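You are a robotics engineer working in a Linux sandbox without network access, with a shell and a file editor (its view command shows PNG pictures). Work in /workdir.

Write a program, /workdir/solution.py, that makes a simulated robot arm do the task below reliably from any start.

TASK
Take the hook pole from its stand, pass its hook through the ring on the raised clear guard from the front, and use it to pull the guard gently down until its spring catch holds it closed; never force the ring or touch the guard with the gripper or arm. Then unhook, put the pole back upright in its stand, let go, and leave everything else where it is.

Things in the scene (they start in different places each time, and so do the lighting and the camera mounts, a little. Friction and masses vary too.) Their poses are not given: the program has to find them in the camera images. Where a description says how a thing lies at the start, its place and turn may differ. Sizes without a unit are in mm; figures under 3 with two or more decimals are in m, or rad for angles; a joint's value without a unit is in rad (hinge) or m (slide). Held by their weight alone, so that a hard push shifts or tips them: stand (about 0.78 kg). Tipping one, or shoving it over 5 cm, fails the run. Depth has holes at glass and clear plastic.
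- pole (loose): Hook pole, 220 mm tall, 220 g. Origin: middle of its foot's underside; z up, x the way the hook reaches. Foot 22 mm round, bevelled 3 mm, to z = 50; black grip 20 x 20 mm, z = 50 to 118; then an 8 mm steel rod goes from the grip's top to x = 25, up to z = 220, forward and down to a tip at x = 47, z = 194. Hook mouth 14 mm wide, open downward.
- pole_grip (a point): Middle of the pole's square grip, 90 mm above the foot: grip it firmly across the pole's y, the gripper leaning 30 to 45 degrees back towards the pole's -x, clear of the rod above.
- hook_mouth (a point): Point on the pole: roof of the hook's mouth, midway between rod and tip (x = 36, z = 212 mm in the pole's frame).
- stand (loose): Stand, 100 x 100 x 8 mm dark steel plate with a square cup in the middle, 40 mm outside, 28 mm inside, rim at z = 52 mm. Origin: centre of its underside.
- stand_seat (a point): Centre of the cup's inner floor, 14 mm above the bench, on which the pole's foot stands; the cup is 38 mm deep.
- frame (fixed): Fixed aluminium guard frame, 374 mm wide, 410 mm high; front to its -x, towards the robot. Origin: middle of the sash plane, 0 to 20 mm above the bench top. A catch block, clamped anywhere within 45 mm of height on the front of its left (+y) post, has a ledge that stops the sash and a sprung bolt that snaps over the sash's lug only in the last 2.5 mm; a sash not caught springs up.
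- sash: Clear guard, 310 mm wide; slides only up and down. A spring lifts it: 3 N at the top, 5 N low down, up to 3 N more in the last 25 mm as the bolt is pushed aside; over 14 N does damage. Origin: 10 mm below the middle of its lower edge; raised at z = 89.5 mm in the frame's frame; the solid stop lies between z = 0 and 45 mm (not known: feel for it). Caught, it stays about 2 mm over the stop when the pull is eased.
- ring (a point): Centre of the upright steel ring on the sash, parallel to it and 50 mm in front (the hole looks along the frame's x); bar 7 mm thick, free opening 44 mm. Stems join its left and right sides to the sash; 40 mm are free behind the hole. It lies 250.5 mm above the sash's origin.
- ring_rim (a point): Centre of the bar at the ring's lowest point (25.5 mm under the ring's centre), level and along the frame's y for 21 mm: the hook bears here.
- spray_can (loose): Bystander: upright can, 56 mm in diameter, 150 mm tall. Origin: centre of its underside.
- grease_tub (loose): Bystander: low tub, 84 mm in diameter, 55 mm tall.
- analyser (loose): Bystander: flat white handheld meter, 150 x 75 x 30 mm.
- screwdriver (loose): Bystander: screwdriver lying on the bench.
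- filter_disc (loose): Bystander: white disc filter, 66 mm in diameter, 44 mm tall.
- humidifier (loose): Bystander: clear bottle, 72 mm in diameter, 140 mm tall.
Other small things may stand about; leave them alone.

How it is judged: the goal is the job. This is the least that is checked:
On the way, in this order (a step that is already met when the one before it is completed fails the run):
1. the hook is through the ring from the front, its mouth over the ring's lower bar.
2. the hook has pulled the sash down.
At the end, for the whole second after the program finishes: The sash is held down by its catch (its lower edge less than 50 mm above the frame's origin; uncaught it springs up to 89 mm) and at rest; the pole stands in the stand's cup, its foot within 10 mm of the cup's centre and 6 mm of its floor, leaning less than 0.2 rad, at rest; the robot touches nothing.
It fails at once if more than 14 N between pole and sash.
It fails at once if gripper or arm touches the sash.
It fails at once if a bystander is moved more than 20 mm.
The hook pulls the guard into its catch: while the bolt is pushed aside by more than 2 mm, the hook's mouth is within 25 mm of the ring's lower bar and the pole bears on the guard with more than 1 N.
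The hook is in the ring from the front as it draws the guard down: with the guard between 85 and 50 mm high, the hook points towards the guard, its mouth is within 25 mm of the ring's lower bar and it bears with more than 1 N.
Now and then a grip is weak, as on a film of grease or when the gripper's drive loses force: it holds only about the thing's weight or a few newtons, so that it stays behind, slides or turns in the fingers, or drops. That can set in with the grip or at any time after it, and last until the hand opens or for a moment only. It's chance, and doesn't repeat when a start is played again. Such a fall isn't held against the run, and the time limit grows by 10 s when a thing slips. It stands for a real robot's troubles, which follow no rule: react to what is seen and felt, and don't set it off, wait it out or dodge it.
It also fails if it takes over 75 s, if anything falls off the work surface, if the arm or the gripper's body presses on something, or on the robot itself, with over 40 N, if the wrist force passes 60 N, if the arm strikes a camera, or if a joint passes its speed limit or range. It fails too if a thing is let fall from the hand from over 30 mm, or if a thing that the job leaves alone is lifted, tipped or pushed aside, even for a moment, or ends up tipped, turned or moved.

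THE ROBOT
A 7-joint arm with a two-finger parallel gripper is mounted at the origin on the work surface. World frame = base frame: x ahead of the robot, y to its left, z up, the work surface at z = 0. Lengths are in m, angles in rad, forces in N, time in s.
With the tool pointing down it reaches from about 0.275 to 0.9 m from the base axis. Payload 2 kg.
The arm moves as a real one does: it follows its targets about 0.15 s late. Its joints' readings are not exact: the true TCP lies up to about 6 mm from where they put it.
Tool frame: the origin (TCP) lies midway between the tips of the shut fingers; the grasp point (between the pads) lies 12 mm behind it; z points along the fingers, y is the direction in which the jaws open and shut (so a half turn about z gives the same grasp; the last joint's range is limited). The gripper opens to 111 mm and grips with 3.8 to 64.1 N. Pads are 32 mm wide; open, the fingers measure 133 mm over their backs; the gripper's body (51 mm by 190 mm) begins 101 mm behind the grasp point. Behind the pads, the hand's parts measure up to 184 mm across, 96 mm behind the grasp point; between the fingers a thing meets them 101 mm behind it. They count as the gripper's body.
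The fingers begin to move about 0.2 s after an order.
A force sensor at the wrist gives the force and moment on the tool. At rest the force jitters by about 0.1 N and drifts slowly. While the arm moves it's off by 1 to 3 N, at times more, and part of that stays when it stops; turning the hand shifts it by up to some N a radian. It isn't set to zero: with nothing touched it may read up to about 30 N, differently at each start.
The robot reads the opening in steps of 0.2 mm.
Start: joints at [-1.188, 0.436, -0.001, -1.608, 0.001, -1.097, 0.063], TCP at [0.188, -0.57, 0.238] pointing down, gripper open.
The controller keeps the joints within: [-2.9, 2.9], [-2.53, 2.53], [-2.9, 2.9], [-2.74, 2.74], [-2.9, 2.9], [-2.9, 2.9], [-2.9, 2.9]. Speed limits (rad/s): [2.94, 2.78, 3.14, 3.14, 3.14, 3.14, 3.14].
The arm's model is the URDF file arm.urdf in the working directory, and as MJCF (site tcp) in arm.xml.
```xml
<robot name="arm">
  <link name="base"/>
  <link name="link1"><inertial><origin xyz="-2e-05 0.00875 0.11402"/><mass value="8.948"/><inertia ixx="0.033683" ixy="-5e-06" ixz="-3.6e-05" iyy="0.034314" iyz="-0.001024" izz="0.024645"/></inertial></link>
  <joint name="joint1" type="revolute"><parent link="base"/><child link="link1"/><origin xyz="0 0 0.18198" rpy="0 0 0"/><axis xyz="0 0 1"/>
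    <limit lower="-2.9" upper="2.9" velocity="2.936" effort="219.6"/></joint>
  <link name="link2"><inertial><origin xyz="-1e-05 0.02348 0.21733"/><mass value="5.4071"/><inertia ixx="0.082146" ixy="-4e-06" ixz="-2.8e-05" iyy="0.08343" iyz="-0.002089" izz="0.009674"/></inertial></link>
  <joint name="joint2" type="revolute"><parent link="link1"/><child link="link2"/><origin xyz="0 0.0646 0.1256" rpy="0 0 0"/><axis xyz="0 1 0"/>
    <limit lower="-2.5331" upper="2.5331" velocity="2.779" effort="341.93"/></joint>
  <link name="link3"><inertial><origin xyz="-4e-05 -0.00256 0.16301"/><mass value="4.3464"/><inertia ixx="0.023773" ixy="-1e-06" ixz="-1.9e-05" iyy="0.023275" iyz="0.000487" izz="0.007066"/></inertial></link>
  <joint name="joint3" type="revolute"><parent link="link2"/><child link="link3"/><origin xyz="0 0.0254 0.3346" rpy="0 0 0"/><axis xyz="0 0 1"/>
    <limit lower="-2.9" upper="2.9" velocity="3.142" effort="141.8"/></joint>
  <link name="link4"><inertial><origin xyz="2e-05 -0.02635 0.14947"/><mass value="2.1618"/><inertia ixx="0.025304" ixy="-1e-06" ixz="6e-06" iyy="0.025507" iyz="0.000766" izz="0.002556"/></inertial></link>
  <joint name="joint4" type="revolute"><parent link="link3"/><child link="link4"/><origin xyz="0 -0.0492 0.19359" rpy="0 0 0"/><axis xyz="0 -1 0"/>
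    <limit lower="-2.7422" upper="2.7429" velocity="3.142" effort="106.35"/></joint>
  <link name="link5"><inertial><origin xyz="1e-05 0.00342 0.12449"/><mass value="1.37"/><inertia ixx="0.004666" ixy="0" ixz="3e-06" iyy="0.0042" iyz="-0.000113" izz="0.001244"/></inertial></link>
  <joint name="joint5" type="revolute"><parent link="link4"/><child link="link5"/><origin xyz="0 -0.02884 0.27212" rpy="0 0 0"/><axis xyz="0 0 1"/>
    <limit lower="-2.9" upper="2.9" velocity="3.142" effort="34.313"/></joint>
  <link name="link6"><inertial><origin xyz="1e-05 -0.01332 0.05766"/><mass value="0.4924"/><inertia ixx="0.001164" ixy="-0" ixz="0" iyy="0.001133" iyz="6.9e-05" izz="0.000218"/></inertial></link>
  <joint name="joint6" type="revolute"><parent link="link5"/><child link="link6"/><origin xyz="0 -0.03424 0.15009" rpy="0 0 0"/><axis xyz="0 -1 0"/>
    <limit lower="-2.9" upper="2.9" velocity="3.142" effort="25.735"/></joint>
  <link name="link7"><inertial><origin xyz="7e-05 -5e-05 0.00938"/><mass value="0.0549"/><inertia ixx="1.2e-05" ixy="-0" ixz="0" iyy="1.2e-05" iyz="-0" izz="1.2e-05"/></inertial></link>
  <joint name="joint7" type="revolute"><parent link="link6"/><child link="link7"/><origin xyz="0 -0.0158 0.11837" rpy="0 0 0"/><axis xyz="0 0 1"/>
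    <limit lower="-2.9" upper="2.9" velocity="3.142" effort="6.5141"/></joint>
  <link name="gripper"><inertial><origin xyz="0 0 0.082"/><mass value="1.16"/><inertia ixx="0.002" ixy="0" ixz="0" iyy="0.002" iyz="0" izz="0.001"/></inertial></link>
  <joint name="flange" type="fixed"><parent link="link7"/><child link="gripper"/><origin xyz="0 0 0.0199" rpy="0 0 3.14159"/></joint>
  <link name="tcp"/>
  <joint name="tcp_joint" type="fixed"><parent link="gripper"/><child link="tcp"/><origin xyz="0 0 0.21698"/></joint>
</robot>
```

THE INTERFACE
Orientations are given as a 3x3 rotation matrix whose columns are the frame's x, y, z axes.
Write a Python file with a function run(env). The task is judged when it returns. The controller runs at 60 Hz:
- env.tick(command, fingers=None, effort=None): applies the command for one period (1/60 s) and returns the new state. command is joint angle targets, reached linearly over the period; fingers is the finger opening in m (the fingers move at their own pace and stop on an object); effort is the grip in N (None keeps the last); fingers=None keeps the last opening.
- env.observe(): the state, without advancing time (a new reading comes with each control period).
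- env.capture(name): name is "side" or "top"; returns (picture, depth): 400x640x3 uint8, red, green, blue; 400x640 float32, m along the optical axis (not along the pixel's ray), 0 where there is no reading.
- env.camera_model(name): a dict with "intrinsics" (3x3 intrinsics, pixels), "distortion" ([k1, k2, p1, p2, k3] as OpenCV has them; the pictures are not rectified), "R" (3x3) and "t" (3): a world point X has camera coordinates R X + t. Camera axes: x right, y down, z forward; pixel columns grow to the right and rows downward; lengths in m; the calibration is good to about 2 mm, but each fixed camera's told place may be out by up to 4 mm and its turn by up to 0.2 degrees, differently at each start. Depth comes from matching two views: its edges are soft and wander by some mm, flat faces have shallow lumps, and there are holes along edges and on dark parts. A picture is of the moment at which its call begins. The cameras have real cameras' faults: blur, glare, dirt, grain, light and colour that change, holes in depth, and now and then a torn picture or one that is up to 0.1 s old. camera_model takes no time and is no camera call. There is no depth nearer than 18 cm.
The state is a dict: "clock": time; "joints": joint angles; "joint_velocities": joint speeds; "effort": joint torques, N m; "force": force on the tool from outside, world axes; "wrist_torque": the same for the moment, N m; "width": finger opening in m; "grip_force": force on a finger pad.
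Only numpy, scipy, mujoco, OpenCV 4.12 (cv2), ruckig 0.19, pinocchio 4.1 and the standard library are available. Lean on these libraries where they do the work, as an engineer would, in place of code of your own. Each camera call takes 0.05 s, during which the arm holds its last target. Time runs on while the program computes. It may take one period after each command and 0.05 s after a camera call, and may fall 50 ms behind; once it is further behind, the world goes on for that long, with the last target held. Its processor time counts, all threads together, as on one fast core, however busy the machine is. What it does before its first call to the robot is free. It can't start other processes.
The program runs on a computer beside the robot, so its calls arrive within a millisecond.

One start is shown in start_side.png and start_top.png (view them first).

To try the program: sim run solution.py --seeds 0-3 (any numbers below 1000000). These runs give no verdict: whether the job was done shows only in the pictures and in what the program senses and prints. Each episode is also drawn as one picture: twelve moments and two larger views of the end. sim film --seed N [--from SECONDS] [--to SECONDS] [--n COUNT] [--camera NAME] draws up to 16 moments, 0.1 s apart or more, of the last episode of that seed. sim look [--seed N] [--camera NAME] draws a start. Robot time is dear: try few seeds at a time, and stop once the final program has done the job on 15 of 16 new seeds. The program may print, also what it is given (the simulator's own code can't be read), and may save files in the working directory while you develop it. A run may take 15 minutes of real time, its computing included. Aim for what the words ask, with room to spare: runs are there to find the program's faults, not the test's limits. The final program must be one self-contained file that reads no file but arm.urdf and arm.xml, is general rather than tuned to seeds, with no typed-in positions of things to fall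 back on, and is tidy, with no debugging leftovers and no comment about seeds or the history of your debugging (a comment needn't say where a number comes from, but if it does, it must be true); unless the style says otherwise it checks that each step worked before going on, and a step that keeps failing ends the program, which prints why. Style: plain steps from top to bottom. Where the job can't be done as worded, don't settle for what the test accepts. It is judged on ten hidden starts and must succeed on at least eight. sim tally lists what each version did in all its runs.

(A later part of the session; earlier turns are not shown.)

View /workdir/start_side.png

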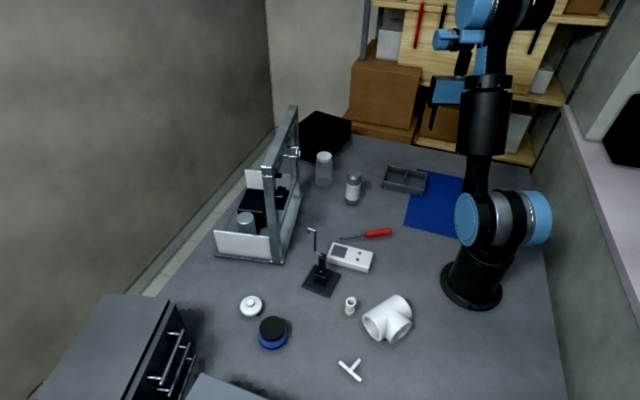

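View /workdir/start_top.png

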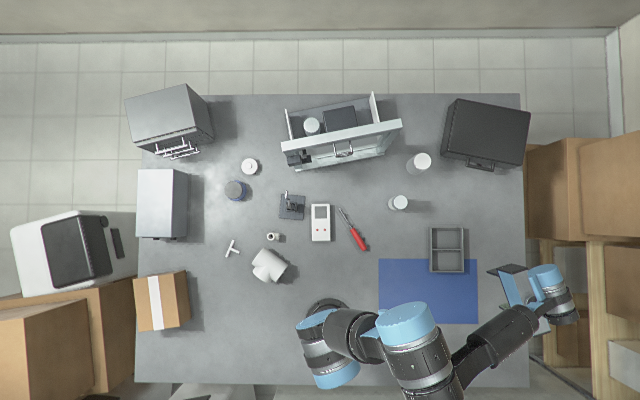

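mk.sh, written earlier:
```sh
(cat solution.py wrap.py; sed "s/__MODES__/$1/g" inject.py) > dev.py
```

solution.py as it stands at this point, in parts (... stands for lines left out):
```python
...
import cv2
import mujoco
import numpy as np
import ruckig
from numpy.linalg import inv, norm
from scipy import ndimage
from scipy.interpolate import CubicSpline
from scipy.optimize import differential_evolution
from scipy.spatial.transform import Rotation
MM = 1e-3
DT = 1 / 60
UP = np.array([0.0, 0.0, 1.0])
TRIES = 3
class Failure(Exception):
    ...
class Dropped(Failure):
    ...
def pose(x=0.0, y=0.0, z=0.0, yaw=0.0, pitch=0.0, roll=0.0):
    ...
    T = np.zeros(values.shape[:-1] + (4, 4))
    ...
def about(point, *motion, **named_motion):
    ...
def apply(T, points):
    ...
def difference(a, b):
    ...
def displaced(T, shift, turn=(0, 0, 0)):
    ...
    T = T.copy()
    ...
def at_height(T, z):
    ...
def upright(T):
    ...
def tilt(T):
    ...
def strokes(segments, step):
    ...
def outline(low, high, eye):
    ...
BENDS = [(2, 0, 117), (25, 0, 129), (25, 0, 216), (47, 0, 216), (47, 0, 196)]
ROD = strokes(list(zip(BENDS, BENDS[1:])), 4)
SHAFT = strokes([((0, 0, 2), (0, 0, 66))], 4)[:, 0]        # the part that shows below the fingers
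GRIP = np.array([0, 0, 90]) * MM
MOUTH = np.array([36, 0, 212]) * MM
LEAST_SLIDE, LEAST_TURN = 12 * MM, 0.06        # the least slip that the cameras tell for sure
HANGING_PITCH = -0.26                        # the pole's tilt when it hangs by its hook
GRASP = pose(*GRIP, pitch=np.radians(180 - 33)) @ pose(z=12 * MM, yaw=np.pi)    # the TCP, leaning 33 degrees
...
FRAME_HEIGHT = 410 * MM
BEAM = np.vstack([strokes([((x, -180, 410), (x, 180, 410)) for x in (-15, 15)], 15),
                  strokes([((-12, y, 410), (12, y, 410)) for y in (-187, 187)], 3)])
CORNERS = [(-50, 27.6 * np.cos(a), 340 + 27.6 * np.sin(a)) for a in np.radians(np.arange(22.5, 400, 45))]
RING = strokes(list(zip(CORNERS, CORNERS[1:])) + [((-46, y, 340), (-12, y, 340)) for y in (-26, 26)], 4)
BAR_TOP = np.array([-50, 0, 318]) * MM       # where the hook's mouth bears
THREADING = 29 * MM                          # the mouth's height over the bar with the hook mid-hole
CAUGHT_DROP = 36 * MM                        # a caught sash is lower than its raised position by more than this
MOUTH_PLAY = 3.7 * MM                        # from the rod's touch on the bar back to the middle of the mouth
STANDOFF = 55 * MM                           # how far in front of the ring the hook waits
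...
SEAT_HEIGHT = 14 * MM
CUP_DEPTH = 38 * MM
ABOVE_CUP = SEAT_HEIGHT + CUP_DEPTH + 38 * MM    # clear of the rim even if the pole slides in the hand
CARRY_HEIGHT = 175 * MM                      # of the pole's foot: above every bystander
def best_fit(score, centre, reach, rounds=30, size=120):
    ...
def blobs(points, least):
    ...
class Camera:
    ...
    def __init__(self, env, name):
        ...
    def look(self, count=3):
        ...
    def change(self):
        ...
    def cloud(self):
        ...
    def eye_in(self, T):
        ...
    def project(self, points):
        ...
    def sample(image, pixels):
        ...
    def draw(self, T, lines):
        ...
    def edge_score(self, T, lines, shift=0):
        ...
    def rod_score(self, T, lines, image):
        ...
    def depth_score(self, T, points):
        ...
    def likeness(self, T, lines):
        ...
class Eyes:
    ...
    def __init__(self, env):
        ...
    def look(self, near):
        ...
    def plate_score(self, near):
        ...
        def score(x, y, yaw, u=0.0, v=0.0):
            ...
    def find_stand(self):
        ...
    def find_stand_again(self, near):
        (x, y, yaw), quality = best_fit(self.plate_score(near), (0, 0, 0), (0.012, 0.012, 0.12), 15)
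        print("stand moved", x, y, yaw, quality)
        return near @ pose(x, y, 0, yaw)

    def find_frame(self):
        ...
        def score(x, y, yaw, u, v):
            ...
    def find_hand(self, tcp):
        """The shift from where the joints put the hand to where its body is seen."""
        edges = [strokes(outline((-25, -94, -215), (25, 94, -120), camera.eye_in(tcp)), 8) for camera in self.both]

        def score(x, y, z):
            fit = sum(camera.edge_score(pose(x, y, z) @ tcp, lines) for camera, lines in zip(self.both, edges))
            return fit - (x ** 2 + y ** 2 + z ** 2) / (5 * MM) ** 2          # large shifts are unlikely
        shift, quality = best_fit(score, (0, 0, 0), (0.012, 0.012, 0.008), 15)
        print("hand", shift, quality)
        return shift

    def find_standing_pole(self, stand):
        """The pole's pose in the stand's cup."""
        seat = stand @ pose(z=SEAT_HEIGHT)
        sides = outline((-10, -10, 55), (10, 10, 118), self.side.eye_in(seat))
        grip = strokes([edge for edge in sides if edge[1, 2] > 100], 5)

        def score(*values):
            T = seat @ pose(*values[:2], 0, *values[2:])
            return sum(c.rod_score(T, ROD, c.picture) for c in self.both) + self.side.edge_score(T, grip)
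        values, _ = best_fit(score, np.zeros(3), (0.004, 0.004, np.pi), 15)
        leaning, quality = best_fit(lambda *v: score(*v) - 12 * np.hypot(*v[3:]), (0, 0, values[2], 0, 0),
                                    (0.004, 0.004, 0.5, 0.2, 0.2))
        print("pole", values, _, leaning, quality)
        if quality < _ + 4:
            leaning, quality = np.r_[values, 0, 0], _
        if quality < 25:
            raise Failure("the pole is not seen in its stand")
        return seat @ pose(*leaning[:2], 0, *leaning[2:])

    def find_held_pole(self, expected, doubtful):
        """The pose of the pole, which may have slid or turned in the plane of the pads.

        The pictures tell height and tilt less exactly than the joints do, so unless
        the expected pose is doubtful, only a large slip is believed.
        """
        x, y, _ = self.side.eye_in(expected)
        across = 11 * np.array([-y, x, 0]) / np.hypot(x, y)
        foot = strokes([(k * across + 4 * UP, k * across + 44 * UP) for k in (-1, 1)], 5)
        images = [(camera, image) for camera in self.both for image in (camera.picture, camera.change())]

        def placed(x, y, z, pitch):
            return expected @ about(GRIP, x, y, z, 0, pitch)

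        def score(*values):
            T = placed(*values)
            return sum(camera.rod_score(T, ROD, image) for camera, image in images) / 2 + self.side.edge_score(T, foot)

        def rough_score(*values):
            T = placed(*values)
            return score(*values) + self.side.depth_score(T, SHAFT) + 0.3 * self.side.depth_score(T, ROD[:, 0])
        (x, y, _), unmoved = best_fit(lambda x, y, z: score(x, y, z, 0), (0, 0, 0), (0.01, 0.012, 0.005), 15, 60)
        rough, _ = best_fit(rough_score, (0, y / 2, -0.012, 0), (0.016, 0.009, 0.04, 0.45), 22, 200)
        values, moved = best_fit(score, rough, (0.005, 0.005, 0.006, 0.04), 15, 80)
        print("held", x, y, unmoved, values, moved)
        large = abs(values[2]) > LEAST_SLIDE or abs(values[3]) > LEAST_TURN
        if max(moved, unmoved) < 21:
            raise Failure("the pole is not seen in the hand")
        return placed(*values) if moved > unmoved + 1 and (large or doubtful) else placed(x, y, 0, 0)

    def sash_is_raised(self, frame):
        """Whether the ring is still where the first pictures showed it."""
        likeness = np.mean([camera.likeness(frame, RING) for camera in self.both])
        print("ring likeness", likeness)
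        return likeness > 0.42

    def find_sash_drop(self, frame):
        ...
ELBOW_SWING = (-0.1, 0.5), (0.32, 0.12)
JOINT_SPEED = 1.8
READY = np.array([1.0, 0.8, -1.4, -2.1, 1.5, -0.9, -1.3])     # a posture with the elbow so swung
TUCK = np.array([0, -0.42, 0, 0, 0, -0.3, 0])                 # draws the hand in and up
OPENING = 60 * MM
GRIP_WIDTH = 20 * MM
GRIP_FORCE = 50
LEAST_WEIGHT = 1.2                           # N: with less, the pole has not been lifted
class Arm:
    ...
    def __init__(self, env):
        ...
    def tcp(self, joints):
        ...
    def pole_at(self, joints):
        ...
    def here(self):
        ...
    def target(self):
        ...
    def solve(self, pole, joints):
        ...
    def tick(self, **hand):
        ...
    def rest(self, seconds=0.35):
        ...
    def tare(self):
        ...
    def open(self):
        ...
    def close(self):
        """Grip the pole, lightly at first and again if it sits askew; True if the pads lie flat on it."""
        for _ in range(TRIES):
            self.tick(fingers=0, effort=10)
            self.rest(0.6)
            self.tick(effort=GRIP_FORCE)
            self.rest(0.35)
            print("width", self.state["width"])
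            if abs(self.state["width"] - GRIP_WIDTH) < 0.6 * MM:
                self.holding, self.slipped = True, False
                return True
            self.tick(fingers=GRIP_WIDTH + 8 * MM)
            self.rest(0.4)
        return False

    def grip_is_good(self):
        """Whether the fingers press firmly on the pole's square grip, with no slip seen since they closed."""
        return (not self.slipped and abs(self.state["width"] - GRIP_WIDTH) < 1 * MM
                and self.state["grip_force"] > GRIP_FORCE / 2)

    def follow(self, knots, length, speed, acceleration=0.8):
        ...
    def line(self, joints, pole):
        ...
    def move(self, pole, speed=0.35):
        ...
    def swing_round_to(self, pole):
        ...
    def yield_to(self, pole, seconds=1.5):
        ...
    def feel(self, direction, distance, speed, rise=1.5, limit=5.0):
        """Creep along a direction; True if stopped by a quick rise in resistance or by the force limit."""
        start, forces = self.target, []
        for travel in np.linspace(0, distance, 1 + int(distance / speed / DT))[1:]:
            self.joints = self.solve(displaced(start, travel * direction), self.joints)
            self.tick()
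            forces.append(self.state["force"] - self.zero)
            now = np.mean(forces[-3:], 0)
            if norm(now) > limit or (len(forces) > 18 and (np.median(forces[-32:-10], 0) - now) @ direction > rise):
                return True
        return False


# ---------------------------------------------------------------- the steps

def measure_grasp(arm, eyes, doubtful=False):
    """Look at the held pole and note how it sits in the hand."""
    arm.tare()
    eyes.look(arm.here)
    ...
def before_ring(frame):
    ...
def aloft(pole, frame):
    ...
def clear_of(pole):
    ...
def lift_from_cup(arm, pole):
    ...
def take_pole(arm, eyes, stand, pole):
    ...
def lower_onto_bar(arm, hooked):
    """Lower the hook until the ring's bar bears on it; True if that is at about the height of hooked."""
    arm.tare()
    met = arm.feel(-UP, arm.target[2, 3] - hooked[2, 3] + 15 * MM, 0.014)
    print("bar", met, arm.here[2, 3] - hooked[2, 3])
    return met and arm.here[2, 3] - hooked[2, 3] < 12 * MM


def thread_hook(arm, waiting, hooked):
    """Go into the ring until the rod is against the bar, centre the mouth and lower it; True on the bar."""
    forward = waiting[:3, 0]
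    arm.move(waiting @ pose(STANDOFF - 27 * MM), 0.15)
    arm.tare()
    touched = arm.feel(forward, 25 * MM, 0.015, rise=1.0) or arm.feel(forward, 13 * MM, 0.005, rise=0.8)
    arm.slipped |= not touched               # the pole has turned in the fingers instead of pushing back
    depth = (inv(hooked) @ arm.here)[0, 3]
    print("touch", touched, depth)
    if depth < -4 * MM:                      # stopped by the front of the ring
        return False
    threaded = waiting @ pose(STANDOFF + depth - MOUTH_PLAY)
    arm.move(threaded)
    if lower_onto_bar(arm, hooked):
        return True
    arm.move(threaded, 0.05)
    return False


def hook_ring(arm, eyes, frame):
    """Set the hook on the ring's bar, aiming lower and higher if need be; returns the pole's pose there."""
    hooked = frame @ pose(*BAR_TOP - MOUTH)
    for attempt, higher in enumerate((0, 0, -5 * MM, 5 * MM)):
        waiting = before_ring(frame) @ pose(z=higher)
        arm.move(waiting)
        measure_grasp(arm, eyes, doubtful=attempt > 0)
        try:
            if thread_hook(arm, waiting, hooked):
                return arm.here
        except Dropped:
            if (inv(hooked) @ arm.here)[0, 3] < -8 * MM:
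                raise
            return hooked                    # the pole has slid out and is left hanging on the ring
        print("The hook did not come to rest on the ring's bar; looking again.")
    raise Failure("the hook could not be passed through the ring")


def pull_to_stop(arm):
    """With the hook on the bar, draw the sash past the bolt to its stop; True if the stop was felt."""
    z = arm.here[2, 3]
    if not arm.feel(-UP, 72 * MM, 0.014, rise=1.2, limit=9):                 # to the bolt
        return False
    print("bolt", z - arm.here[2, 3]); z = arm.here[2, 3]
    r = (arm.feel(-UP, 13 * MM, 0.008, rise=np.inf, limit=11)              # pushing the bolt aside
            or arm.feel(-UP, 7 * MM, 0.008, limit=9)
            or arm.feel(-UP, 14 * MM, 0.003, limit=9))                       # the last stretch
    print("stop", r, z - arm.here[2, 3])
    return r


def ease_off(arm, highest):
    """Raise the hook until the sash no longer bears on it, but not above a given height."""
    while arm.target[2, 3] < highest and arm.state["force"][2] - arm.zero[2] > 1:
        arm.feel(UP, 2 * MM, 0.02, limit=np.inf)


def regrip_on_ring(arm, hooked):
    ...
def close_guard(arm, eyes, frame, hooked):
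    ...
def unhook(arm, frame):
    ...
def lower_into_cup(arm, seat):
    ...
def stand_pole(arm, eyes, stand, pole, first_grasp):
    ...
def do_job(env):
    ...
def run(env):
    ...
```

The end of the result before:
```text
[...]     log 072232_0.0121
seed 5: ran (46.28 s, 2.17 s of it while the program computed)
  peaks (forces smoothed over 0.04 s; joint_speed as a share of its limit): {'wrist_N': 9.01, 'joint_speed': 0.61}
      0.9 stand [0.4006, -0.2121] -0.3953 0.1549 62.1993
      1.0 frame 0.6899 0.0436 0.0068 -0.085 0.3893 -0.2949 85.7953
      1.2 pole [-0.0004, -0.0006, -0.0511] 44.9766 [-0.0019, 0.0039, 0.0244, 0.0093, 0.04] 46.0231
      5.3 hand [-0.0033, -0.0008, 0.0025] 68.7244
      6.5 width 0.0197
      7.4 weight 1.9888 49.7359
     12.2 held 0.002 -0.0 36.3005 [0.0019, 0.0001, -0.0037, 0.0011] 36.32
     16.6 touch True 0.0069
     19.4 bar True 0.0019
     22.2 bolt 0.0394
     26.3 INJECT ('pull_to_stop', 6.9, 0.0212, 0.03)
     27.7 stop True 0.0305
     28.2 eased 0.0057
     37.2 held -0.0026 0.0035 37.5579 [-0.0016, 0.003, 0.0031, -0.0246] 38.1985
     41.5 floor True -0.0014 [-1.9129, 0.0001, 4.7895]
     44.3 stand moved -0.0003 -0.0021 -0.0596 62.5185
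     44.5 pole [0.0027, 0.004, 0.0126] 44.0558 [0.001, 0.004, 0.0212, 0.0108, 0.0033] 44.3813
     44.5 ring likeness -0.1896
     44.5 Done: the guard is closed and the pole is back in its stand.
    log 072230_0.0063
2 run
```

```bash
cd /workdir; python3 - <<'E'
s=open("solution.py").read()
def rep(a,b):
    global s
    assert a in s,a
    s=s.replace(a,b)
def between(a,b,new):
    global s
    i=s.index(a);j=s.index(b,i);s=s[:i]+new+s[j:]
rep("def thread_hook(arm, waiting, hooked)","def thread_hook(arm, eyes, waiting, hooked)");rep("thread_hook(arm, waiting","thread_hook(arm, eyes, waiting")
rep('''        return True
    arm.move(threaded, 0.05)
    return False
''','''        return True
    measure_grasp(arm, eyes, doubtful=True)
    if abs(arm.here[2, 3] - hooked[2, 3]) < 8 * MM:          # it slid down in the fingers onto the bar
        arm.slipped = True
        return True
    arm.move(threaded, 0.03)
    arm.tare()
    if arm.feel(-forward, 25 * MM, 0.015):
        raise Failure("the hook is caught on the ring but not on its bar")
    return False
''')
between("def pull_to_stop","def ease_off",'''def pull_to_stop(arm):
    """With the hook on the bar, draw the sash down; True if the stop was felt."""
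    z = arm.here[2, 3]
    if not arm.feel(-UP, 72 * MM, 0.014, rise=1.2, limit=9):                 # until the bolt is met
        return False
    print("bolt", z - arm.here[2, 3])
    return (arm.feel(-UP, 13 * MM, 0.008, rise=np.inf, limit=11)             # push the bolt aside
            or arm.feel(-UP, 7 * MM, 0.008, limit=9)                         # slide along it
            or arm.feel(-UP, 14 * MM, 0.003, limit=9))                       # creep onto the stop


''')
between("        values, _ = best_fit(score, np.zeros(3)","    def find_held_pole",'''        (x, y, yaw), quality = best_fit(score, np.zeros(3), (0.004, 0.004, np.pi), 15)
        leaning, leaning_quality = best_fit(score, (0, 0, yaw, 0, 0), (0.004, 0.004, 0.5, 0.2, 0.2))
        print("pole", x, y, yaw, quality, leaning, leaning_quality)
        if max(quality, leaning_quality) < 28:
            raise Failure("the pole is not seen in its stand")
        if leaning_quality > quality + 5:
            return seat @ pose(*leaning[:2], 0, *leaning[2:])
        return seat @ pose(x, y, 0, yaw)

''')
open("work.py","w").write(s)
E
cat > strip.py <<'E'
import re
s=open("work.py").read()
s="".join(l for l in s.splitlines(True) if not re.match(r'\s*print\("[a-z]',l))
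s=s.replace("    z = arm.here[2, 3]\n    if not arm.feel(-UP, 72","    if not arm.feel(-UP, 72")
s=s.replace("(x, y, yaw), quality = best_fit(self.plate_score(near), (0, 0, 0), (0.012","(x, y, yaw), _ = best_fit(self.plate_score(near), (0, 0, 0), (0.012")
s=s.replace("        shift, quality = best_fit(score, (0, 0, 0), (0.012, 0.012, 0.008), 15)\n        return shift","        return best_fit(score, (0, 0, 0), (0.012, 0.012, 0.008), 15)[0]")
s=s.replace("        likeness = np.mean([camera.likeness(frame, RING) for camera in self.both])\n        return likeness > 0.42","        return np.mean([camera.likeness(frame, RING) for camera in self.both]) > 0.42")
open("solution.py","w").write(s)
E
python3 strip.py; sed -i 's/solution.py/work.py/' mk.sh; mv data/r_* old/
sh mk.sh '["0.0181",("lower_onto_bar",0.6,0.024,0.25),"0.0113",("lower_onto_bar",0.6,0.0215,0.05)]'; sim run dev.py --seeds 17-18 | grep -v -e drawn -e printed; sed -n '200,$p' solution.py
```

```text
seed 17: ran (50.76 s, 2.41 s of it while the program computed)
  peaks (forces smoothed over 0.04 s; joint_speed as a share of its limit): {'wrist_N': 7.18, 'joint_speed': 0.55}
      0.9 stand [0.4147, -0.2555] -1.3342 -1.8477 60.9884
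      1.0 frame 0.6884 -0.0429 0.0078 -0.0508 0.4088 0.1003 74.1166
      1.2 pole 0.0001 0.001 -0.0165 44.7404 [-0.0026, 0.0039, 0.0315, 0.0187, 0.0264] 45.5279
      5.1 hand [-0.0045, 0.0016, -0.0017] 53.9316
      6.3 width 0.02
      7.3 weight 2.495 49.5306
     11.8 held 0.0004 0.0041 37.1605 [-0.0005, 0.0043, 0.0007, 0.0124] 37.7542
     15.4 touch True 0.0024
     16.3 INJECT ('lower_onto_bar', 0.6, 0.024, 0.25)
     16.6 bar True 0.0247
     16.9 eased 0.0002
     18.2 ring likeness 0.9311
     18.2 The pole has slipped; hanging it on the ring to grip it again.
     21.1 width 0.0197
     22.0 weight 2.3166
     24.8 bar True 0.0008
     27.3 bolt 0.0342
     32.5 eased 0.0056
     41.3 held -0.005 0.0001 37.0367 [-0.005, 0.0002, 0.0009, -0.0001] 37.0424
     41.4 stand moved 0.0002 0.0019 -0.01 58.2133
     46.0 floor True -0.0006 [-0.8424, -0.7691, 4.6151]
     48.6 stand moved 0.0002 -0.0008 -0.0085 60.4108
     48.8 pole 0.0028 0.0002 0.0016 44.8913 [0.0014, 0.0029, 0.0572, 0.0072, 0.0266] 45.4249
     48.8 ring likeness -0.0215
     48.8 Done: the guard is closed and the pole is back in its stand.
    log 072421_0.0181
seed 18: ran (66.94 s, 3.21 s of it while the program computed)
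  peaks (forces smoothed over 0.04 s; joint_speed as a share of its limit): {'wrist_N': 7.77, 'joint_speed': 0.57}
      0.9 stand [0.4834, -0.2231] 0.2099 0.5042 59.5103
      1.1 frame 0.6336 -0.0045 0.003 -0.1679 -0.4619 0.7407 90.3079
      1.2 pole -0.0005 0.0019 -0.0192 43.7846 [-0.0016, 0.004, 0.1777, -0.0003, 0.0419] 44.5886
      5.2 hand [-0.0002, 0.0013, 0.003] 71.3617
      6.4 width 0.0197
      7.3 weight 1.6057 49.79
     12.1 held 0.0007 0.0028 35.3887 [-0.0008, 0.003, 0.002, 0.0342] 37.3557
     15.9 touch True 0.004
     16.8 INJECT ('lower_onto_bar', 0.6, 0.0215, 0.05)
     17.1 bar True 0.0245
     18.1 held 0.0032 -0.0049 34.3565 [-0.0014, -0.0043, -0.0307, 0.0224] 38.3857
     21.5 The hook did not come to rest on the ring's bar; looking again.
     23.0 held -0.0018 0.0038 38.259 [-0.0015, 0.0037, 0.0074, -0.0056] 38.506
     26.8 touch True 0.0031
     30.0 bar True -0.0054
     30.3 eased 0.0019
     31.6 ring likeness 0.6857
     31.6 The pole has slipped; hanging it on the ring to grip it again.
     36.0 width 0.0197
     36.9 weight 2.0017
     39.8 bar True 0.0
     42.0 bolt 0.0313
     47.3 eased 0.0058
     56.3 held 0.0002 -0.0004 36.9405 [-0.0001, 0.0005, 0.0071, -0.0017] 37.5911
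     56.4 stand moved 0.001 -0.0011 -0.0162 52.5872
     62.0 floor True -0.0071 [-1.0717, -0.1735, 4.668]
     64.7 stand moved -0.0005 0.0 -0.0082 60.0495
     64.9 pole 0.0028 0.0002 -0.1049 40.3645 [0.0014, 0.0026, 0.2021, -0.0025, 0.0527] 42.0525
     64.9 ring likeness 0.1508
     64.9 Done: the guard is closed and the pole is back in its stand.
    log 072441_0.0113
2 run
    def sample(image, pixels):
        return cv2.remap(image, pixels.astype(np.float32), None, cv2.INTER_CUBIC)

    def draw(self, T, lines):
        """For each stroke: its pixel, its normal in the picture, and its foreshortening."""
        pixels = self.project(apply(T, lines[:, 0]))
        along = self.project(apply(T, lines[:, 0] + 3 * MM * lines[:, 1])) - pixels
        length = norm(along, axis=-1)
        return pixels, along[..., ::-1] * [1, -1] / length[..., None], length

    def edge_score(self, T, lines, shift=0):
        """How well the lines, at each pose in T, lie on steps in brightness."""
        pixels, normals, weights = self.draw(T, lines)
        step = abs((self.sample(self.gradient, pixels + shift) * normals).sum(-1))
        return (weights * step / (step + 0.03)).sum(-1)

    def rod_score(self, T, lines, image):
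        """How well the lines, at each pose in T, lie on thin stripes, bright or dark."""
        pixels, normals, weights = self.draw(T, lines)
        middle, left, right = (self.sample(image, pixels + k * normals) for k in (0, -2.2, 2.2))
        stripe = np.sqrt(((middle - left) * (middle - right)).mean(-1).clip(0))
        return (weights * stripe / (stripe + 0.06)).sum(-1)

    def depth_score(self, T, points):
        """How many of the points, at each pose in T, have a surface at about their depth."""
        points = apply(T, points)
        seen = cv2.remap(self.depth, self.project(points).astype(np.float32), None, cv2.INTER_NEAREST)
        behind = seen * self.depth_scale - (points @ self.R[2] + self.t[2])
        return np.exp(-((behind + 8 * MM) / (25 * MM)) ** 2).sum(-1)

    def likeness(self, T, lines):
        """The correlation of the fine detail along the lines with that in the first picture."""
        pixels, normals, _ = self.draw(T, lines)
        band = pixels + np.linspace(-2.5, 2.5, 6)[:, None, None] * normals
        return np.corrcoef([np.diff(self.sample(image, band).mean(-1), 2, axis=0).ravel()
                            for image in (self.picture, self.background)])[0, 1]


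class Eyes:
    """The two cameras, and the search for each thing in their pictures."""

    def __init__(self, env):
        self.both = self.top, self.side = Camera(env, "top"), Camera(env, "side")
        self.alignments = []                 # (place, the side camera's shift that fits the top camera there)

    def look(self, near):
        """Take new pictures, aligned for the place of the given pose."""
        _, self.side.shift = min(self.alignments, key=lambda known: norm(known[0][:2] - near[:2, 3]))
        for camera in self.both:
            camera.look()

    def plate_score(self, near):
        in_top, in_side = (strokes(outline((-50, -50, 0), (50, 50, 8), camera.eye_in(near)), 7)
                           for camera in self.both)

        def score(x, y, yaw, u=0.0, v=0.0):
            T = near @ pose(x, y, 0, yaw)
            return self.top.edge_score(T, in_top) + self.side.edge_score(T, in_side, np.c_[u, v][:, None])
        return score

    def find_stand(self):
        """Fit the stand's plate under each small, tall thing; the best fit also aligns the two cameras."""
        points = np.vstack([camera.cloud() for camera in self.both])
        fits = []
        for blob in blobs(points[(points[:, 2] > 0.075) & (points[:, 2] < 0.135)], 3):
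            if len(blob) >= 20 and np.ptp(blob[:, :2], axis=0).max() < 0.12:
                near = pose(*np.median(blob[:, :2], 0))
                (x, y, yaw), quality = best_fit(self.plate_score(near), (0, 0, 0), (0.02, 0.02, np.pi / 4), 8)
                fits.append((quality, near @ pose(x, y, 0, yaw)))
        if not fits:
            raise Failure("nothing that could be the stand is in sight")
        near = max(fits, key=lambda fit: fit[0])[1]
        (x, y, yaw, u, v), quality = best_fit(self.plate_score(near), np.zeros(5), (0.01, 0.01, 0.1, 4, 4))
        if quality < 35:
            raise Failure("the stand was not recognised")
        self.side.shift = np.array([u, v])
        self.alignments.append((near[:3, 3], self.side.shift))
        return near @ pose(x, y, 0, yaw)

    def find_stand_again(self, near):
        (x, y, yaw), _ = best_fit(self.plate_score(near), (0, 0, 0), (0.012, 0.012, 0.12), 15)
        return near @ pose(x, y, 0, yaw)

    def find_frame(self):
        """Find the frame's top beam in depth, then fit its edges, aligning the cameras there too."""
        points = self.top.cloud()
        level = points[abs(points[:, 2] - FRAME_HEIGHT - 8 * MM) < 33 * MM]
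        beams = [blob for blob in blobs(level, 1) if 0.33 < np.ptp(blob[:, 1]) < 0.42]
        if not beams:
            raise Failure("the guard's frame is not in sight")
        beam = max(beams, key=len)
        (x, y), _, angle = cv2.minAreaRect(beam[:, :2].astype(np.float32))
        yaw = (np.radians(angle) + np.pi / 4) % (np.pi / 2) - np.pi / 4
        z = np.percentile(beam[:, 2], 78) - FRAME_HEIGHT

        def score(x, y, yaw, u, v):
            T = pose(x, y, z, yaw)
            return self.top.edge_score(T, BEAM) + self.side.edge_score(T, BEAM, np.c_[u, v][:, None])
        (x, y, yaw, u, v), quality = best_fit(score, (x, y, yaw, 0, 0), (0.008, 0.008, 0.03, 2, 2))
        if quality < 50:
            raise Failure("the guard's frame was not recognised")
        frame = pose(x, y, z, yaw)
        self.alignments.append((apply(frame, BAR_TOP), self.side.shift + (u, v)))
        return frame

    def find_hand(self, tcp):
        """The shift from where the joints put the hand to where its body is seen."""
        edges = [strokes(outline((-25, -94, -215), (25, 94, -120), camera.eye_in(tcp)), 8) for camera in self.both]

        def score(x, y, z):
            fit = sum(camera.edge_score(pose(x, y, z) @ tcp, lines) for camera, lines in zip(self.both, edges))
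            return fit - (x ** 2 + y ** 2 + z ** 2) / (5 * MM) ** 2          # large shifts are unlikely
        return best_fit(score, (0, 0, 0), (0.012, 0.012, 0.008), 15)[0]

    def find_standing_pole(self, stand):
        """The pole's pose in the stand's cup."""
        seat = stand @ pose(z=SEAT_HEIGHT)
        sides = outline((-10, -10, 55), (10, 10, 118), self.side.eye_in(seat))
        grip = strokes([edge for edge in sides if edge[1, 2] > 100], 5)

        def score(*values):
            T = seat @ pose(*values[:2], 0, *values[2:])
            return sum(c.rod_score(T, ROD, c.picture) for c in self.both) + self.side.edge_score(T, grip)
        (x, y, yaw), quality = best_fit(score, np.zeros(3), (0.004, 0.004, np.pi), 15)
        leaning, leaning_quality = best_fit(score, (0, 0, yaw, 0, 0), (0.004, 0.004, 0.5, 0.2, 0.2))
        if max(quality, leaning_quality) < 28:
            raise Failure("the pole is not seen in its stand")
        if leaning_quality > quality + 5:
            return seat @ pose(*leaning[:2], 0, *leaning[2:])
        return seat @ pose(x, y, 0, yaw)

    def find_held_pole(self, expected, doubtful):
        """The pose of the pole, which may have slid or turned in the plane of the pads.

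        The pictures tell height and tilt less exactly than the joints do, so unless
        the expected pose is doubtful, only a large slip is believed.
        """
        x, y, _ = self.side.eye_in(expected)
        across = 11 * np.array([-y, x, 0]) / np.hypot(x, y)
        foot = strokes([(k * across + 4 * UP, k * across + 44 * UP) for k in (-1, 1)], 5)
        images = [(camera, image) for camera in self.both for image in (camera.picture, camera.change())]

        def placed(x, y, z, pitch):
            return expected @ about(GRIP, x, y, z, 0, pitch)

        def score(*values):
            T = placed(*values)
            return sum(camera.rod_score(T, ROD, image) for camera, image in images) / 2 + self.side.edge_score(T, foot)

        def rough_score(*values):
            T = placed(*values)
            return score(*values) + self.side.depth_score(T, SHAFT) + 0.3 * self.side.depth_score(T, ROD[:, 0])
        (x, y, _), unmoved = best_fit(lambda x, y, z: score(x, y, z, 0), (0, 0, 0), (0.01, 0.012, 0.005), 15, 60)
        rough, _ = best_fit(rough_score, (0, y / 2, -0.012, 0), (0.016, 0.009, 0.04, 0.45), 22, 200)
        values, moved = best_fit(score, rough, (0.005, 0.005, 0.006, 0.04), 15, 80)
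        large = abs(values[2]) > LEAST_SLIDE or abs(values[3]) > LEAST_TURN
        if max(moved, unmoved) < 21:
            raise Failure("the pole is not seen in the hand")
        return placed(*values) if moved > unmoved + 1 and (large or doubtful) else placed(x, y, 0, 0)

    def sash_is_raised(self, frame):
        """Whether the ring is still where the first pictures showed it."""
        return np.mean([camera.likeness(frame, RING) for camera in self.both]) > 0.42

    def find_sash_drop(self, frame):
        """How far the ring of the lowered sash is below its raised position."""
        x, drop = np.mgrid[-2:3:2, 40:92:2].reshape(2, -1) * MM
        T = frame @ pose(x, 0, -drop)
        score = sum(c.rod_score(T, RING, c.picture) + c.rod_score(T, RING, c.change()) for c in self.both)
        return drop[score.argmax()]


# ---------------------------------------------------------------- moving

# The elbow is swung out to the left, which keeps the wrist off its singularity. As the hook points
# more to the left of the arm's plane (first pair: sine), less is needed (second pair: m), and
# more would hide the hand from the cameras.
ELBOW_SWING = (-0.1, 0.5), (0.32, 0.12)
JOINT_SPEED = 1.8
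READY = np.array([1.0, 0.8, -1.4, -2.1, 1.5, -0.9, -1.3])     # a posture with the elbow so swung
TUCK = np.array([0, -0.42, 0, 0, 0, -0.3, 0])                 # draws the hand in and up
OPENING = 60 * MM
GRIP_WIDTH = 20 * MM
GRIP_FORCE = 50
LEAST_WEIGHT = 1.2                           # N: with less, the pole has not been lifted


class Arm:
    """The arm, commanded in poses of the pole that it holds or is about to hold."""

    def __init__(self, env):
        self.env = env
        self.model = mujoco.MjModel.from_xml_path("arm.xml")
        self.data = mujoco.MjData(self.model)
        self.state = env.observe()
        self.joints = self.state["joints"].copy()
        self.grasp = GRASP                   # the TCP in the pole's frame
        self.holding = False
        self.shifted = False                 # the pole no longer sits in the hand as it was picked up
        self.slipped = False                 # the pole has moved in the present grip
        self.zero = self.state["force"]

    def tcp(self, joints):
        self.data.qpos[:] = joints
        mujoco.mj_kinematics(self.model, self.data)
        T = np.eye(4)
        T[:3, :3], T[:3, 3] = self.data.site("tcp").xmat.reshape(3, 3), self.data.site("tcp").xpos
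        return T

    def pole_at(self, joints):
        return self.tcp(joints) @ inv(self.grasp)

    @property
    def here(self):
        return self.pole_at(self.state["joints"])

    @property
    def target(self):
        return self.pole_at(self.joints)

    def solve(self, pole, joints):
        """Inverse kinematics from nearby joints; the elbow's swing is the seventh equation."""
        J, at_elbow = np.zeros((7, 7)), np.zeros((3, 7))
        elbow = self.data.body("link4")
        for _ in range(3):
            error = difference(self.tcp(joints), pole @ self.grasp)
            x, y, _ = self.data.body("link6").xpos
            left = np.array([-y, x, 0]) / np.hypot(x, y)
            mujoco.mj_comPos(self.model, self.data)
            mujoco.mj_jacSite(self.model, self.data, J[:3], J[3:6], 0)
            mujoco.mj_jacBody(self.model, self.data, at_elbow, None, elbow.id)
            J[6] = left @ at_elbow
            swing = np.interp(left @ pole[:3, 0], *ELBOW_SWING)
            error = np.r_[error, swing - left @ elbow.xpos]
            joints = joints + J.T @ np.linalg.solve(J @ J.T + 1e-5 * np.eye(7), error)
        return joints
< truncated lines 299-337 >
...ress firmly on the pole's square grip, with no slip seen since they closed."""
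        return (not self.slipped and abs(self.state["width"] - GRIP_WIDTH) < 1 * MM
                and self.state["grip_force"] > GRIP_FORCE / 2)

    def follow(self, knots, length, speed, acceleration=0.8):
        """Run along a joint path of the given length, slowly enough for every joint."""
        if (abs(np.array(knots)) > self.model.jnt_range[:, 1] - 0.02).any():
            raise Failure("a move is outside the joints' range")
        path = CubicSpline(np.linspace(0, length, len(knots)), knots)
        plan, profile = ruckig.InputParameter(1), ruckig.Trajectory(1)
        plan.target_position = [length]
        plan.max_velocity = [min(speed, JOINT_SPEED / (abs(path(path.x, 1)).max() + 1e-6))]
        plan.max_acceleration, plan.max_jerk = [acceleration], [8 * acceleration]
        ruckig.Ruckig(1).calculate(plan, profile)
        for t in np.arange(DT, profile.duration + DT, DT):
            self.joints = path(profile.at_time(min(t, profile.duration))[0][0])
            self.tick()

    def line(self, joints, pole):
        """Joint positions along the straight line from the given joints to a pose, and its length."""
        start = self.pole_at(joints)
        change = difference(start, pole)
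        length = max(norm(change[:3]), 0.25 * norm(change[3:]), 1e-4)
        knots = [joints]
        for share in np.linspace(0, 1, 4 + int(length / 0.02))[1:]:
            knots.append(self.solve(displaced(start, share * change[:3], share * change[3:]), knots[-1]))
        if norm(difference(self.pole_at(knots[-1]), pole)) > 2 * MM:
            raise Failure("a move is out of the arm's reach")
        return knots, length

    def move(self, pole, speed=0.35):
        self.follow(*self.line(self.joints, pole), speed)

    def swing_round_to(self, pole):
        """Go from the start posture to a pose, with the hand drawn in on the way."""
        goal = self.line(READY, pole)[0][-1]
        self.follow([self.joints, (self.joints + goal) / 2 + TUCK, goal], 1.0, speed=0.8, acceleration=1.2)

    def yield_to(self, pole, seconds=1.5):
        """Move slowly to a nearby pose, giving way to any force that is met."""
        start, given = self.target, np.zeros(3)
        change = difference(start, pole)
        for share in np.sin(np.linspace(0, np.pi / 2, round(seconds / DT))) ** 2:
            self.joints = self.solve(displaced(start, share * change[:3] + given, share * change[3:]), self.joints)
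            self.tick()
            force = self.state["force"] - self.zero
            given += (force - force.clip(-0.8, 0.8)) * 3 * MM * DT

    def feel(self, direction, distance, speed, rise=1.5, limit=5.0):
        """Creep along a direction; True if stopped by a quick rise in resistance or by the force limit."""
        start, forces = self.target, []
        for travel in np.linspace(0, distance, 1 + int(distance / speed / DT))[1:]:
            self.joints = self.solve(displaced(start, travel * direction), self.joints)
            self.tick()
            forces.append(self.state["force"] - self.zero)
            now = np.mean(forces[-3:], 0)
            if norm(now) > limit or (len(forces) > 18 and (np.median(forces[-32:-10], 0) - now) @ direction > rise):
                return True
        return False


# ---------------------------------------------------------------- the steps

def measure_grasp(arm, eyes, doubtful=False):
    """Look at the held pole and note how it sits in the hand."""
    arm.tare()
    eyes.look(arm.here)
    pole = eyes.find_held_pole(arm.here, doubtful or arm.shifted)
    change = difference(arm.here, pole)
    slide, turn = abs(change[2]), norm(change[3:])
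    arm.shifted |= slide > LEAST_SLIDE or turn > LEAST_TURN
    arm.slipped |= slide > LEAST_SLIDE or turn > 0.15        # a smaller tilt comes from leaning in the cup
    arm.grasp = inv(pole) @ arm.tcp(arm.state["joints"])


def before_ring(frame):
    """The pole's pose with the hook in line with the ring's hole, in front of it."""
    return frame @ pose(*BAR_TOP - MOUTH) @ pose(-STANDOFF, 0, THREADING)


def aloft(pole, frame):
    """The pose at carrying height above a pose, drawn back to pass the ring and the catch block."""
    excess = (inv(frame) @ pole)[0, 3] - (BAR_TOP[0] - MOUTH[0] - STANDOFF)
    return at_height(displaced(pole, -max(excess, 0) * frame[:3, 0]), CARRY_HEIGHT)


def clear_of(pole):
    """Where the open hand waits: back along its fingers, above the hook."""
    return pole @ pose(-0.09, 0, 0.17)


def lift_from_cup(arm, pole):
    """Lift the gripped pole, first a little to weigh it; False if it is left in the cup."""
    try:
        arm.move(displaced(pole, 15 * MM * UP), 0.08)
        weight = -arm.rest(0.5)[2]
        if weight < LEAST_WEIGHT or not arm.grip_is_good():
            arm.feel(-UP, 15 * MM, 0.015)
            return False
        arm.move(at_height(pole, ABOVE_CUP), 0.15)
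        arm.rest(0.2)
        return True
    except Dropped:
        return False


def take_pole(arm, eyes, stand, pole):
    """Centre the fingers on the pole by sight, grip it and lift it out; returns its pose and the grasp."""
    for _ in range(TRIES):
        arm.grasp = GRASP
        arm.move(pole)
        arm.tare()
        eyes.look(stand)
        sideways = eyes.find_hand(arm.tcp(arm.state["joints"])) @ pole[:3, 1]
        arm.grasp = pose(y=-sideways) @ GRASP
        arm.move(pole)
        if arm.close() and lift_from_cup(arm, pole):
            return pole, arm.grasp
        print("The pole did not come with the hand; gripping it again.")
        arm.open()
        arm.move(clear_of(pole))
        arm.rest()
        eyes.look(stand)
        pole = eyes.find_standing_pole(eyes.find_stand_again(stand))
    raise Failure("the pole could not be lifted from its stand")


def lower_onto_bar(arm, hooked):
    """Lower the hook until the ring's bar bears on it; True if that is at about the height of hooked."""
    arm.tare()
    met = arm.feel(-UP, arm.target[2, 3] - hooked[2, 3] + 15 * MM, 0.014)
    return met and arm.here[2, 3] - hooked[2, 3] < 12 * MM


def thread_hook(arm, eyes, waiting, hooked):
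    """Go into the ring until the rod is against the bar, centre the mouth and lower it; True on the bar."""
    forward = waiting[:3, 0]
    arm.move(waiting @ pose(STANDOFF - 27 * MM), 0.15)
    arm.tare()
    touched = arm.feel(forward, 25 * MM, 0.015, rise=1.0) or arm.feel(forward, 13 * MM, 0.005, rise=0.8)
    arm.slipped |= not touched               # the pole has turned in the fingers instead of pushing back
    depth = (inv(hooked) @ arm.here)[0, 3]
    if depth < -4 * MM:                      # stopped by the front of the ring
        return False
    threaded = waiting @ pose(STANDOFF + depth - MOUTH_PLAY)
    arm.move(threaded)
    if lower_onto_bar(arm, hooked):
        return True
    measure_grasp(arm, eyes, doubtful=True)
    if abs(arm.here[2, 3] - hooked[2, 3]) < 8 * MM:          # it slid down in the fingers onto the bar
        arm.slipped = True
        return True
    arm.move(threaded, 0.03)
    arm.tare()
    if arm.feel(-forward, 25 * MM, 0.015):
        raise Failure("the hook is caught on the ring but not on its bar")
    return False


def hook_ring(arm, eyes, frame):
    """Set the hook on the ring's bar, aiming lower and higher if need be; returns the pole's pose there."""
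    hooked = frame @ pose(*BAR_TOP - MOUTH)
    for attempt, higher in enumerate((0, 0, -5 * MM, 5 * MM)):
        waiting = before_ring(frame) @ pose(z=higher)
        arm.move(waiting)
        measure_grasp(arm, eyes, doubtful=attempt > 0)
        try:
            if thread_hook(arm, eyes, waiting, hooked):
                return arm.here
        except Dropped:
            if (inv(hooked) @ arm.here)[0, 3] < -8 * MM:
                raise
            return hooked                    # the pole has slid out and is left hanging on the ring
        print("The hook did not come to rest on the ring's bar; looking again.")
    raise Failure("the hook could not be passed through the ring")


def pull_to_stop(arm):
    """With the hook on the bar, draw the sash down; True if the stop was felt."""
    if not arm.feel(-UP, 72 * MM, 0.014, rise=1.2, limit=9):                 # until the bolt is met
        return False
    return (arm.feel(-UP, 13 * MM, 0.008, rise=np.inf, limit=11)             # push the bolt aside
            or arm.feel(-UP, 7 * MM, 0.008, limit=9)                         # slide along it
            or arm.feel(-UP, 14 * MM, 0.003, limit=9))                       # creep onto the stop


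def ease_off(arm, highest):
    """Raise the hook until the sash no longer bears on it, but not above a given height."""
    while arm.target[2, 3] < highest and arm.state["force"][2] - arm.zero[2] > 1:
        arm.feel(UP, 2 * MM, 0.02, limit=np.inf)


def regrip_on_ring(arm, hooked):
    """Let the pole hang on the ring and grip it afresh; hooked is its upright pose on the bar."""
    print("The pole has slipped; hanging it on the ring to grip it again.")
    hanging = hooked @ about(MOUTH, pitch=HANGING_PITCH)
    sideways = arm.grasp[1, 3]
    if arm.holding:
        arm.grasp = pose(z=arm.here[2, 3] - hooked[2, 3]) @ arm.grasp
        arm.yield_to(hanging)
        arm.rest()
    arm.grasp, arm.shifted = pose(y=sideways) @ GRASP, True
    for _ in range(TRIES):
        arm.open()
        arm.move(hanging, 0.1)
        arm.tare()
        if arm.close():
            arm.move(displaced(hanging, 8 * MM * UP), 0.05)
            weight = -arm.rest(0.5)[2]
            if weight > LEAST_WEIGHT and arm.grip_is_good():
                arm.tare()
                arm.yield_to(hooked @ pose(MOUTH_PLAY, 0, 8 * MM))    # hanging, the bar lay against the tip
                return
            arm.move(hanging, 0.05)
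    raise Failure("the pole could not be gripped again on the ring")


def close_guard(arm, eyes, frame, hooked):
    """Pull the sash into its catch, leaving the hook over the lowered bar."""
    for _ in range(TRIES):
        try:
            stopped = arm.grip_is_good() and pull_to_stop(arm)
            bottom = arm.target[2, 3]
            ease_off(arm, hooked[2, 3] + 3 * MM)
            stays_down = arm.here[2, 3] - bottom < 10 * MM and hooked[2, 3] - bottom > CAUGHT_DROP
            if stopped and stays_down and arm.grip_is_good():
                return
        except Dropped:
            pass                             # the pole is left hanging on the ring
        arm.rest(1.0)
        eyes.look(hooked)
        if not eyes.sash_is_raised(frame):
            regrip_on_ring(arm, displaced(hooked, -eyes.find_sash_drop(frame) * UP))
            return
        regrip_on_ring(arm, hooked)
        if not lower_onto_bar(arm, hooked):
            raise Failure("the hook has left the ring")
    raise Failure("the catch does not hold the sash")


def unhook(arm, frame):
    """Feel for the bar, lift the hook to the middle of the ring's hole and draw it out."""
    backward = -frame[:3, 0]
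    for _ in range(TRIES):
        arm.tare()
        if not arm.feel(-UP, THREADING + 10 * MM, 0.006, rise=1.0, limit=1.5):
            raise Failure("the ring's bar is not under the hook")
        hooked = arm.here
        threaded = displaced(hooked, THREADING * UP)
        try:
            arm.move(threaded, 0.05)
            arm.tare()
        except Dropped:
            regrip_on_ring(arm, hooked)
            continue
        if not arm.feel(backward, 25 * MM, 0.015, rise=1.0):
            arm.move(displaced(threaded, STANDOFF * backward))
            return
        print("The hook caught on the ring; feeling for the bar again.")
        arm.move(threaded, 0.03)
    raise Failure("the hook does not come out of the ring")


def lower_into_cup(arm, seat):
    """Lower the foot from above the rim, giving way where its bevel meets it; True on the cup's floor."""
    arm.move(seat @ pose(z=CUP_DEPTH + (18 if arm.shifted else 8) * MM), 0.1)
    arm.tare()
    for _ in range(TRIES):
        if not arm.feel(-UP, arm.target[2, 3] - SEAT_HEIGHT - 6 * MM, 0.02, rise=2, limit=7):
            break
        force = arm.state["force"] - arm.zero
        if arm.here[2, 3] < SEAT_HEIGHT + CUP_DEPTH / 2:
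            return True
        if norm(force[:2]) < 0.45 * force[2]:
            return False
        arm.move(displaced(arm.here, 2.5 * MM * (UP + force * (1, 1, 0) / norm(force[:2]))))
    met = arm.feel(-UP, 24 * MM, 0.006, limit=7)
    return met and arm.here[2, 3] < SEAT_HEIGHT + CUP_DEPTH / 2


def stand_pole(arm, eyes, stand, pole, first_grasp):
    """Stand the pole in the cup: the way it came out if it has not moved in the hand, else by sight."""
    for farther in (0, 0, 6 * MM, -6 * MM):
        measure_grasp(arm, eyes)
        if tilt(arm.here) > LEAST_TURN:
            arm.move(at_height(upright(pole), ABOVE_CUP), 0.1)
            measure_grasp(arm, eyes)
        if arm.shifted:
            stand = eyes.find_stand_again(stand)
            seat = upright(displaced(pole, apply(stand, (0, 0, SEAT_HEIGHT)) - pole[:3, 3])) @ pose(farther)
        else:
            arm.grasp, seat = first_grasp, pole
        try:
            if lower_into_cup(arm, seat):
                arm.move(displaced(arm.here, 0.5 * MM * UP))
                return
        except Dropped:
            print("The pole slid out over the cup.")
            return                           # the last look tells whether it went in
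        print("The foot did not reach the cup's floor; looking again.")
        arm.shifted = True
        arm.move(at_height(arm.here, ABOVE_CUP), 0.1)
    raise Failure("the pole could not be put into its stand")


def do_job(env):
    arm = Arm(env)
    eyes = Eyes(env)

    # Find the things.
    stand = eyes.find_stand()
    frame = eyes.find_frame()
    pole = eyes.find_standing_pole(stand)

    # Take the pole to the ring.
    arm.tick(fingers=OPENING)
    arm.swing_round_to(clear_of(pole))
    pole, first_grasp = take_pole(arm, eyes, stand, pole)
    arm.move(aloft(pole, frame))
    arm.move(aloft(before_ring(frame), frame))

    # Pull the guard into its catch.
    hooked = hook_ring(arm, eyes, frame)
    close_guard(arm, eyes, frame, hooked)
    unhook(arm, frame)

    # Put the pole back.
    arm.move(aloft(arm.target, frame))
    arm.move(aloft(pole, frame))
    arm.move(at_height(pole, ABOVE_CUP))
    stand_pole(arm, eyes, stand, pole, first_grasp)
    arm.open()
    arm.move(clear_of(arm.target))

    # Check the result.
    arm.rest()
    eyes.look(stand)
    if tilt(eyes.find_standing_pole(eyes.find_stand_again(stand))) > 0.2:
        raise Failure("the pole leans in its stand")
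    if eyes.sash_is_raised(frame):
        raise Failure("the guard is not down")


def run(env):
    try:
        do_job(env)
        print("Done: the guard is closed and the pole is back in its stand.")
    except Failure as failure:
        print(f"Stopped: {failure}.")
```

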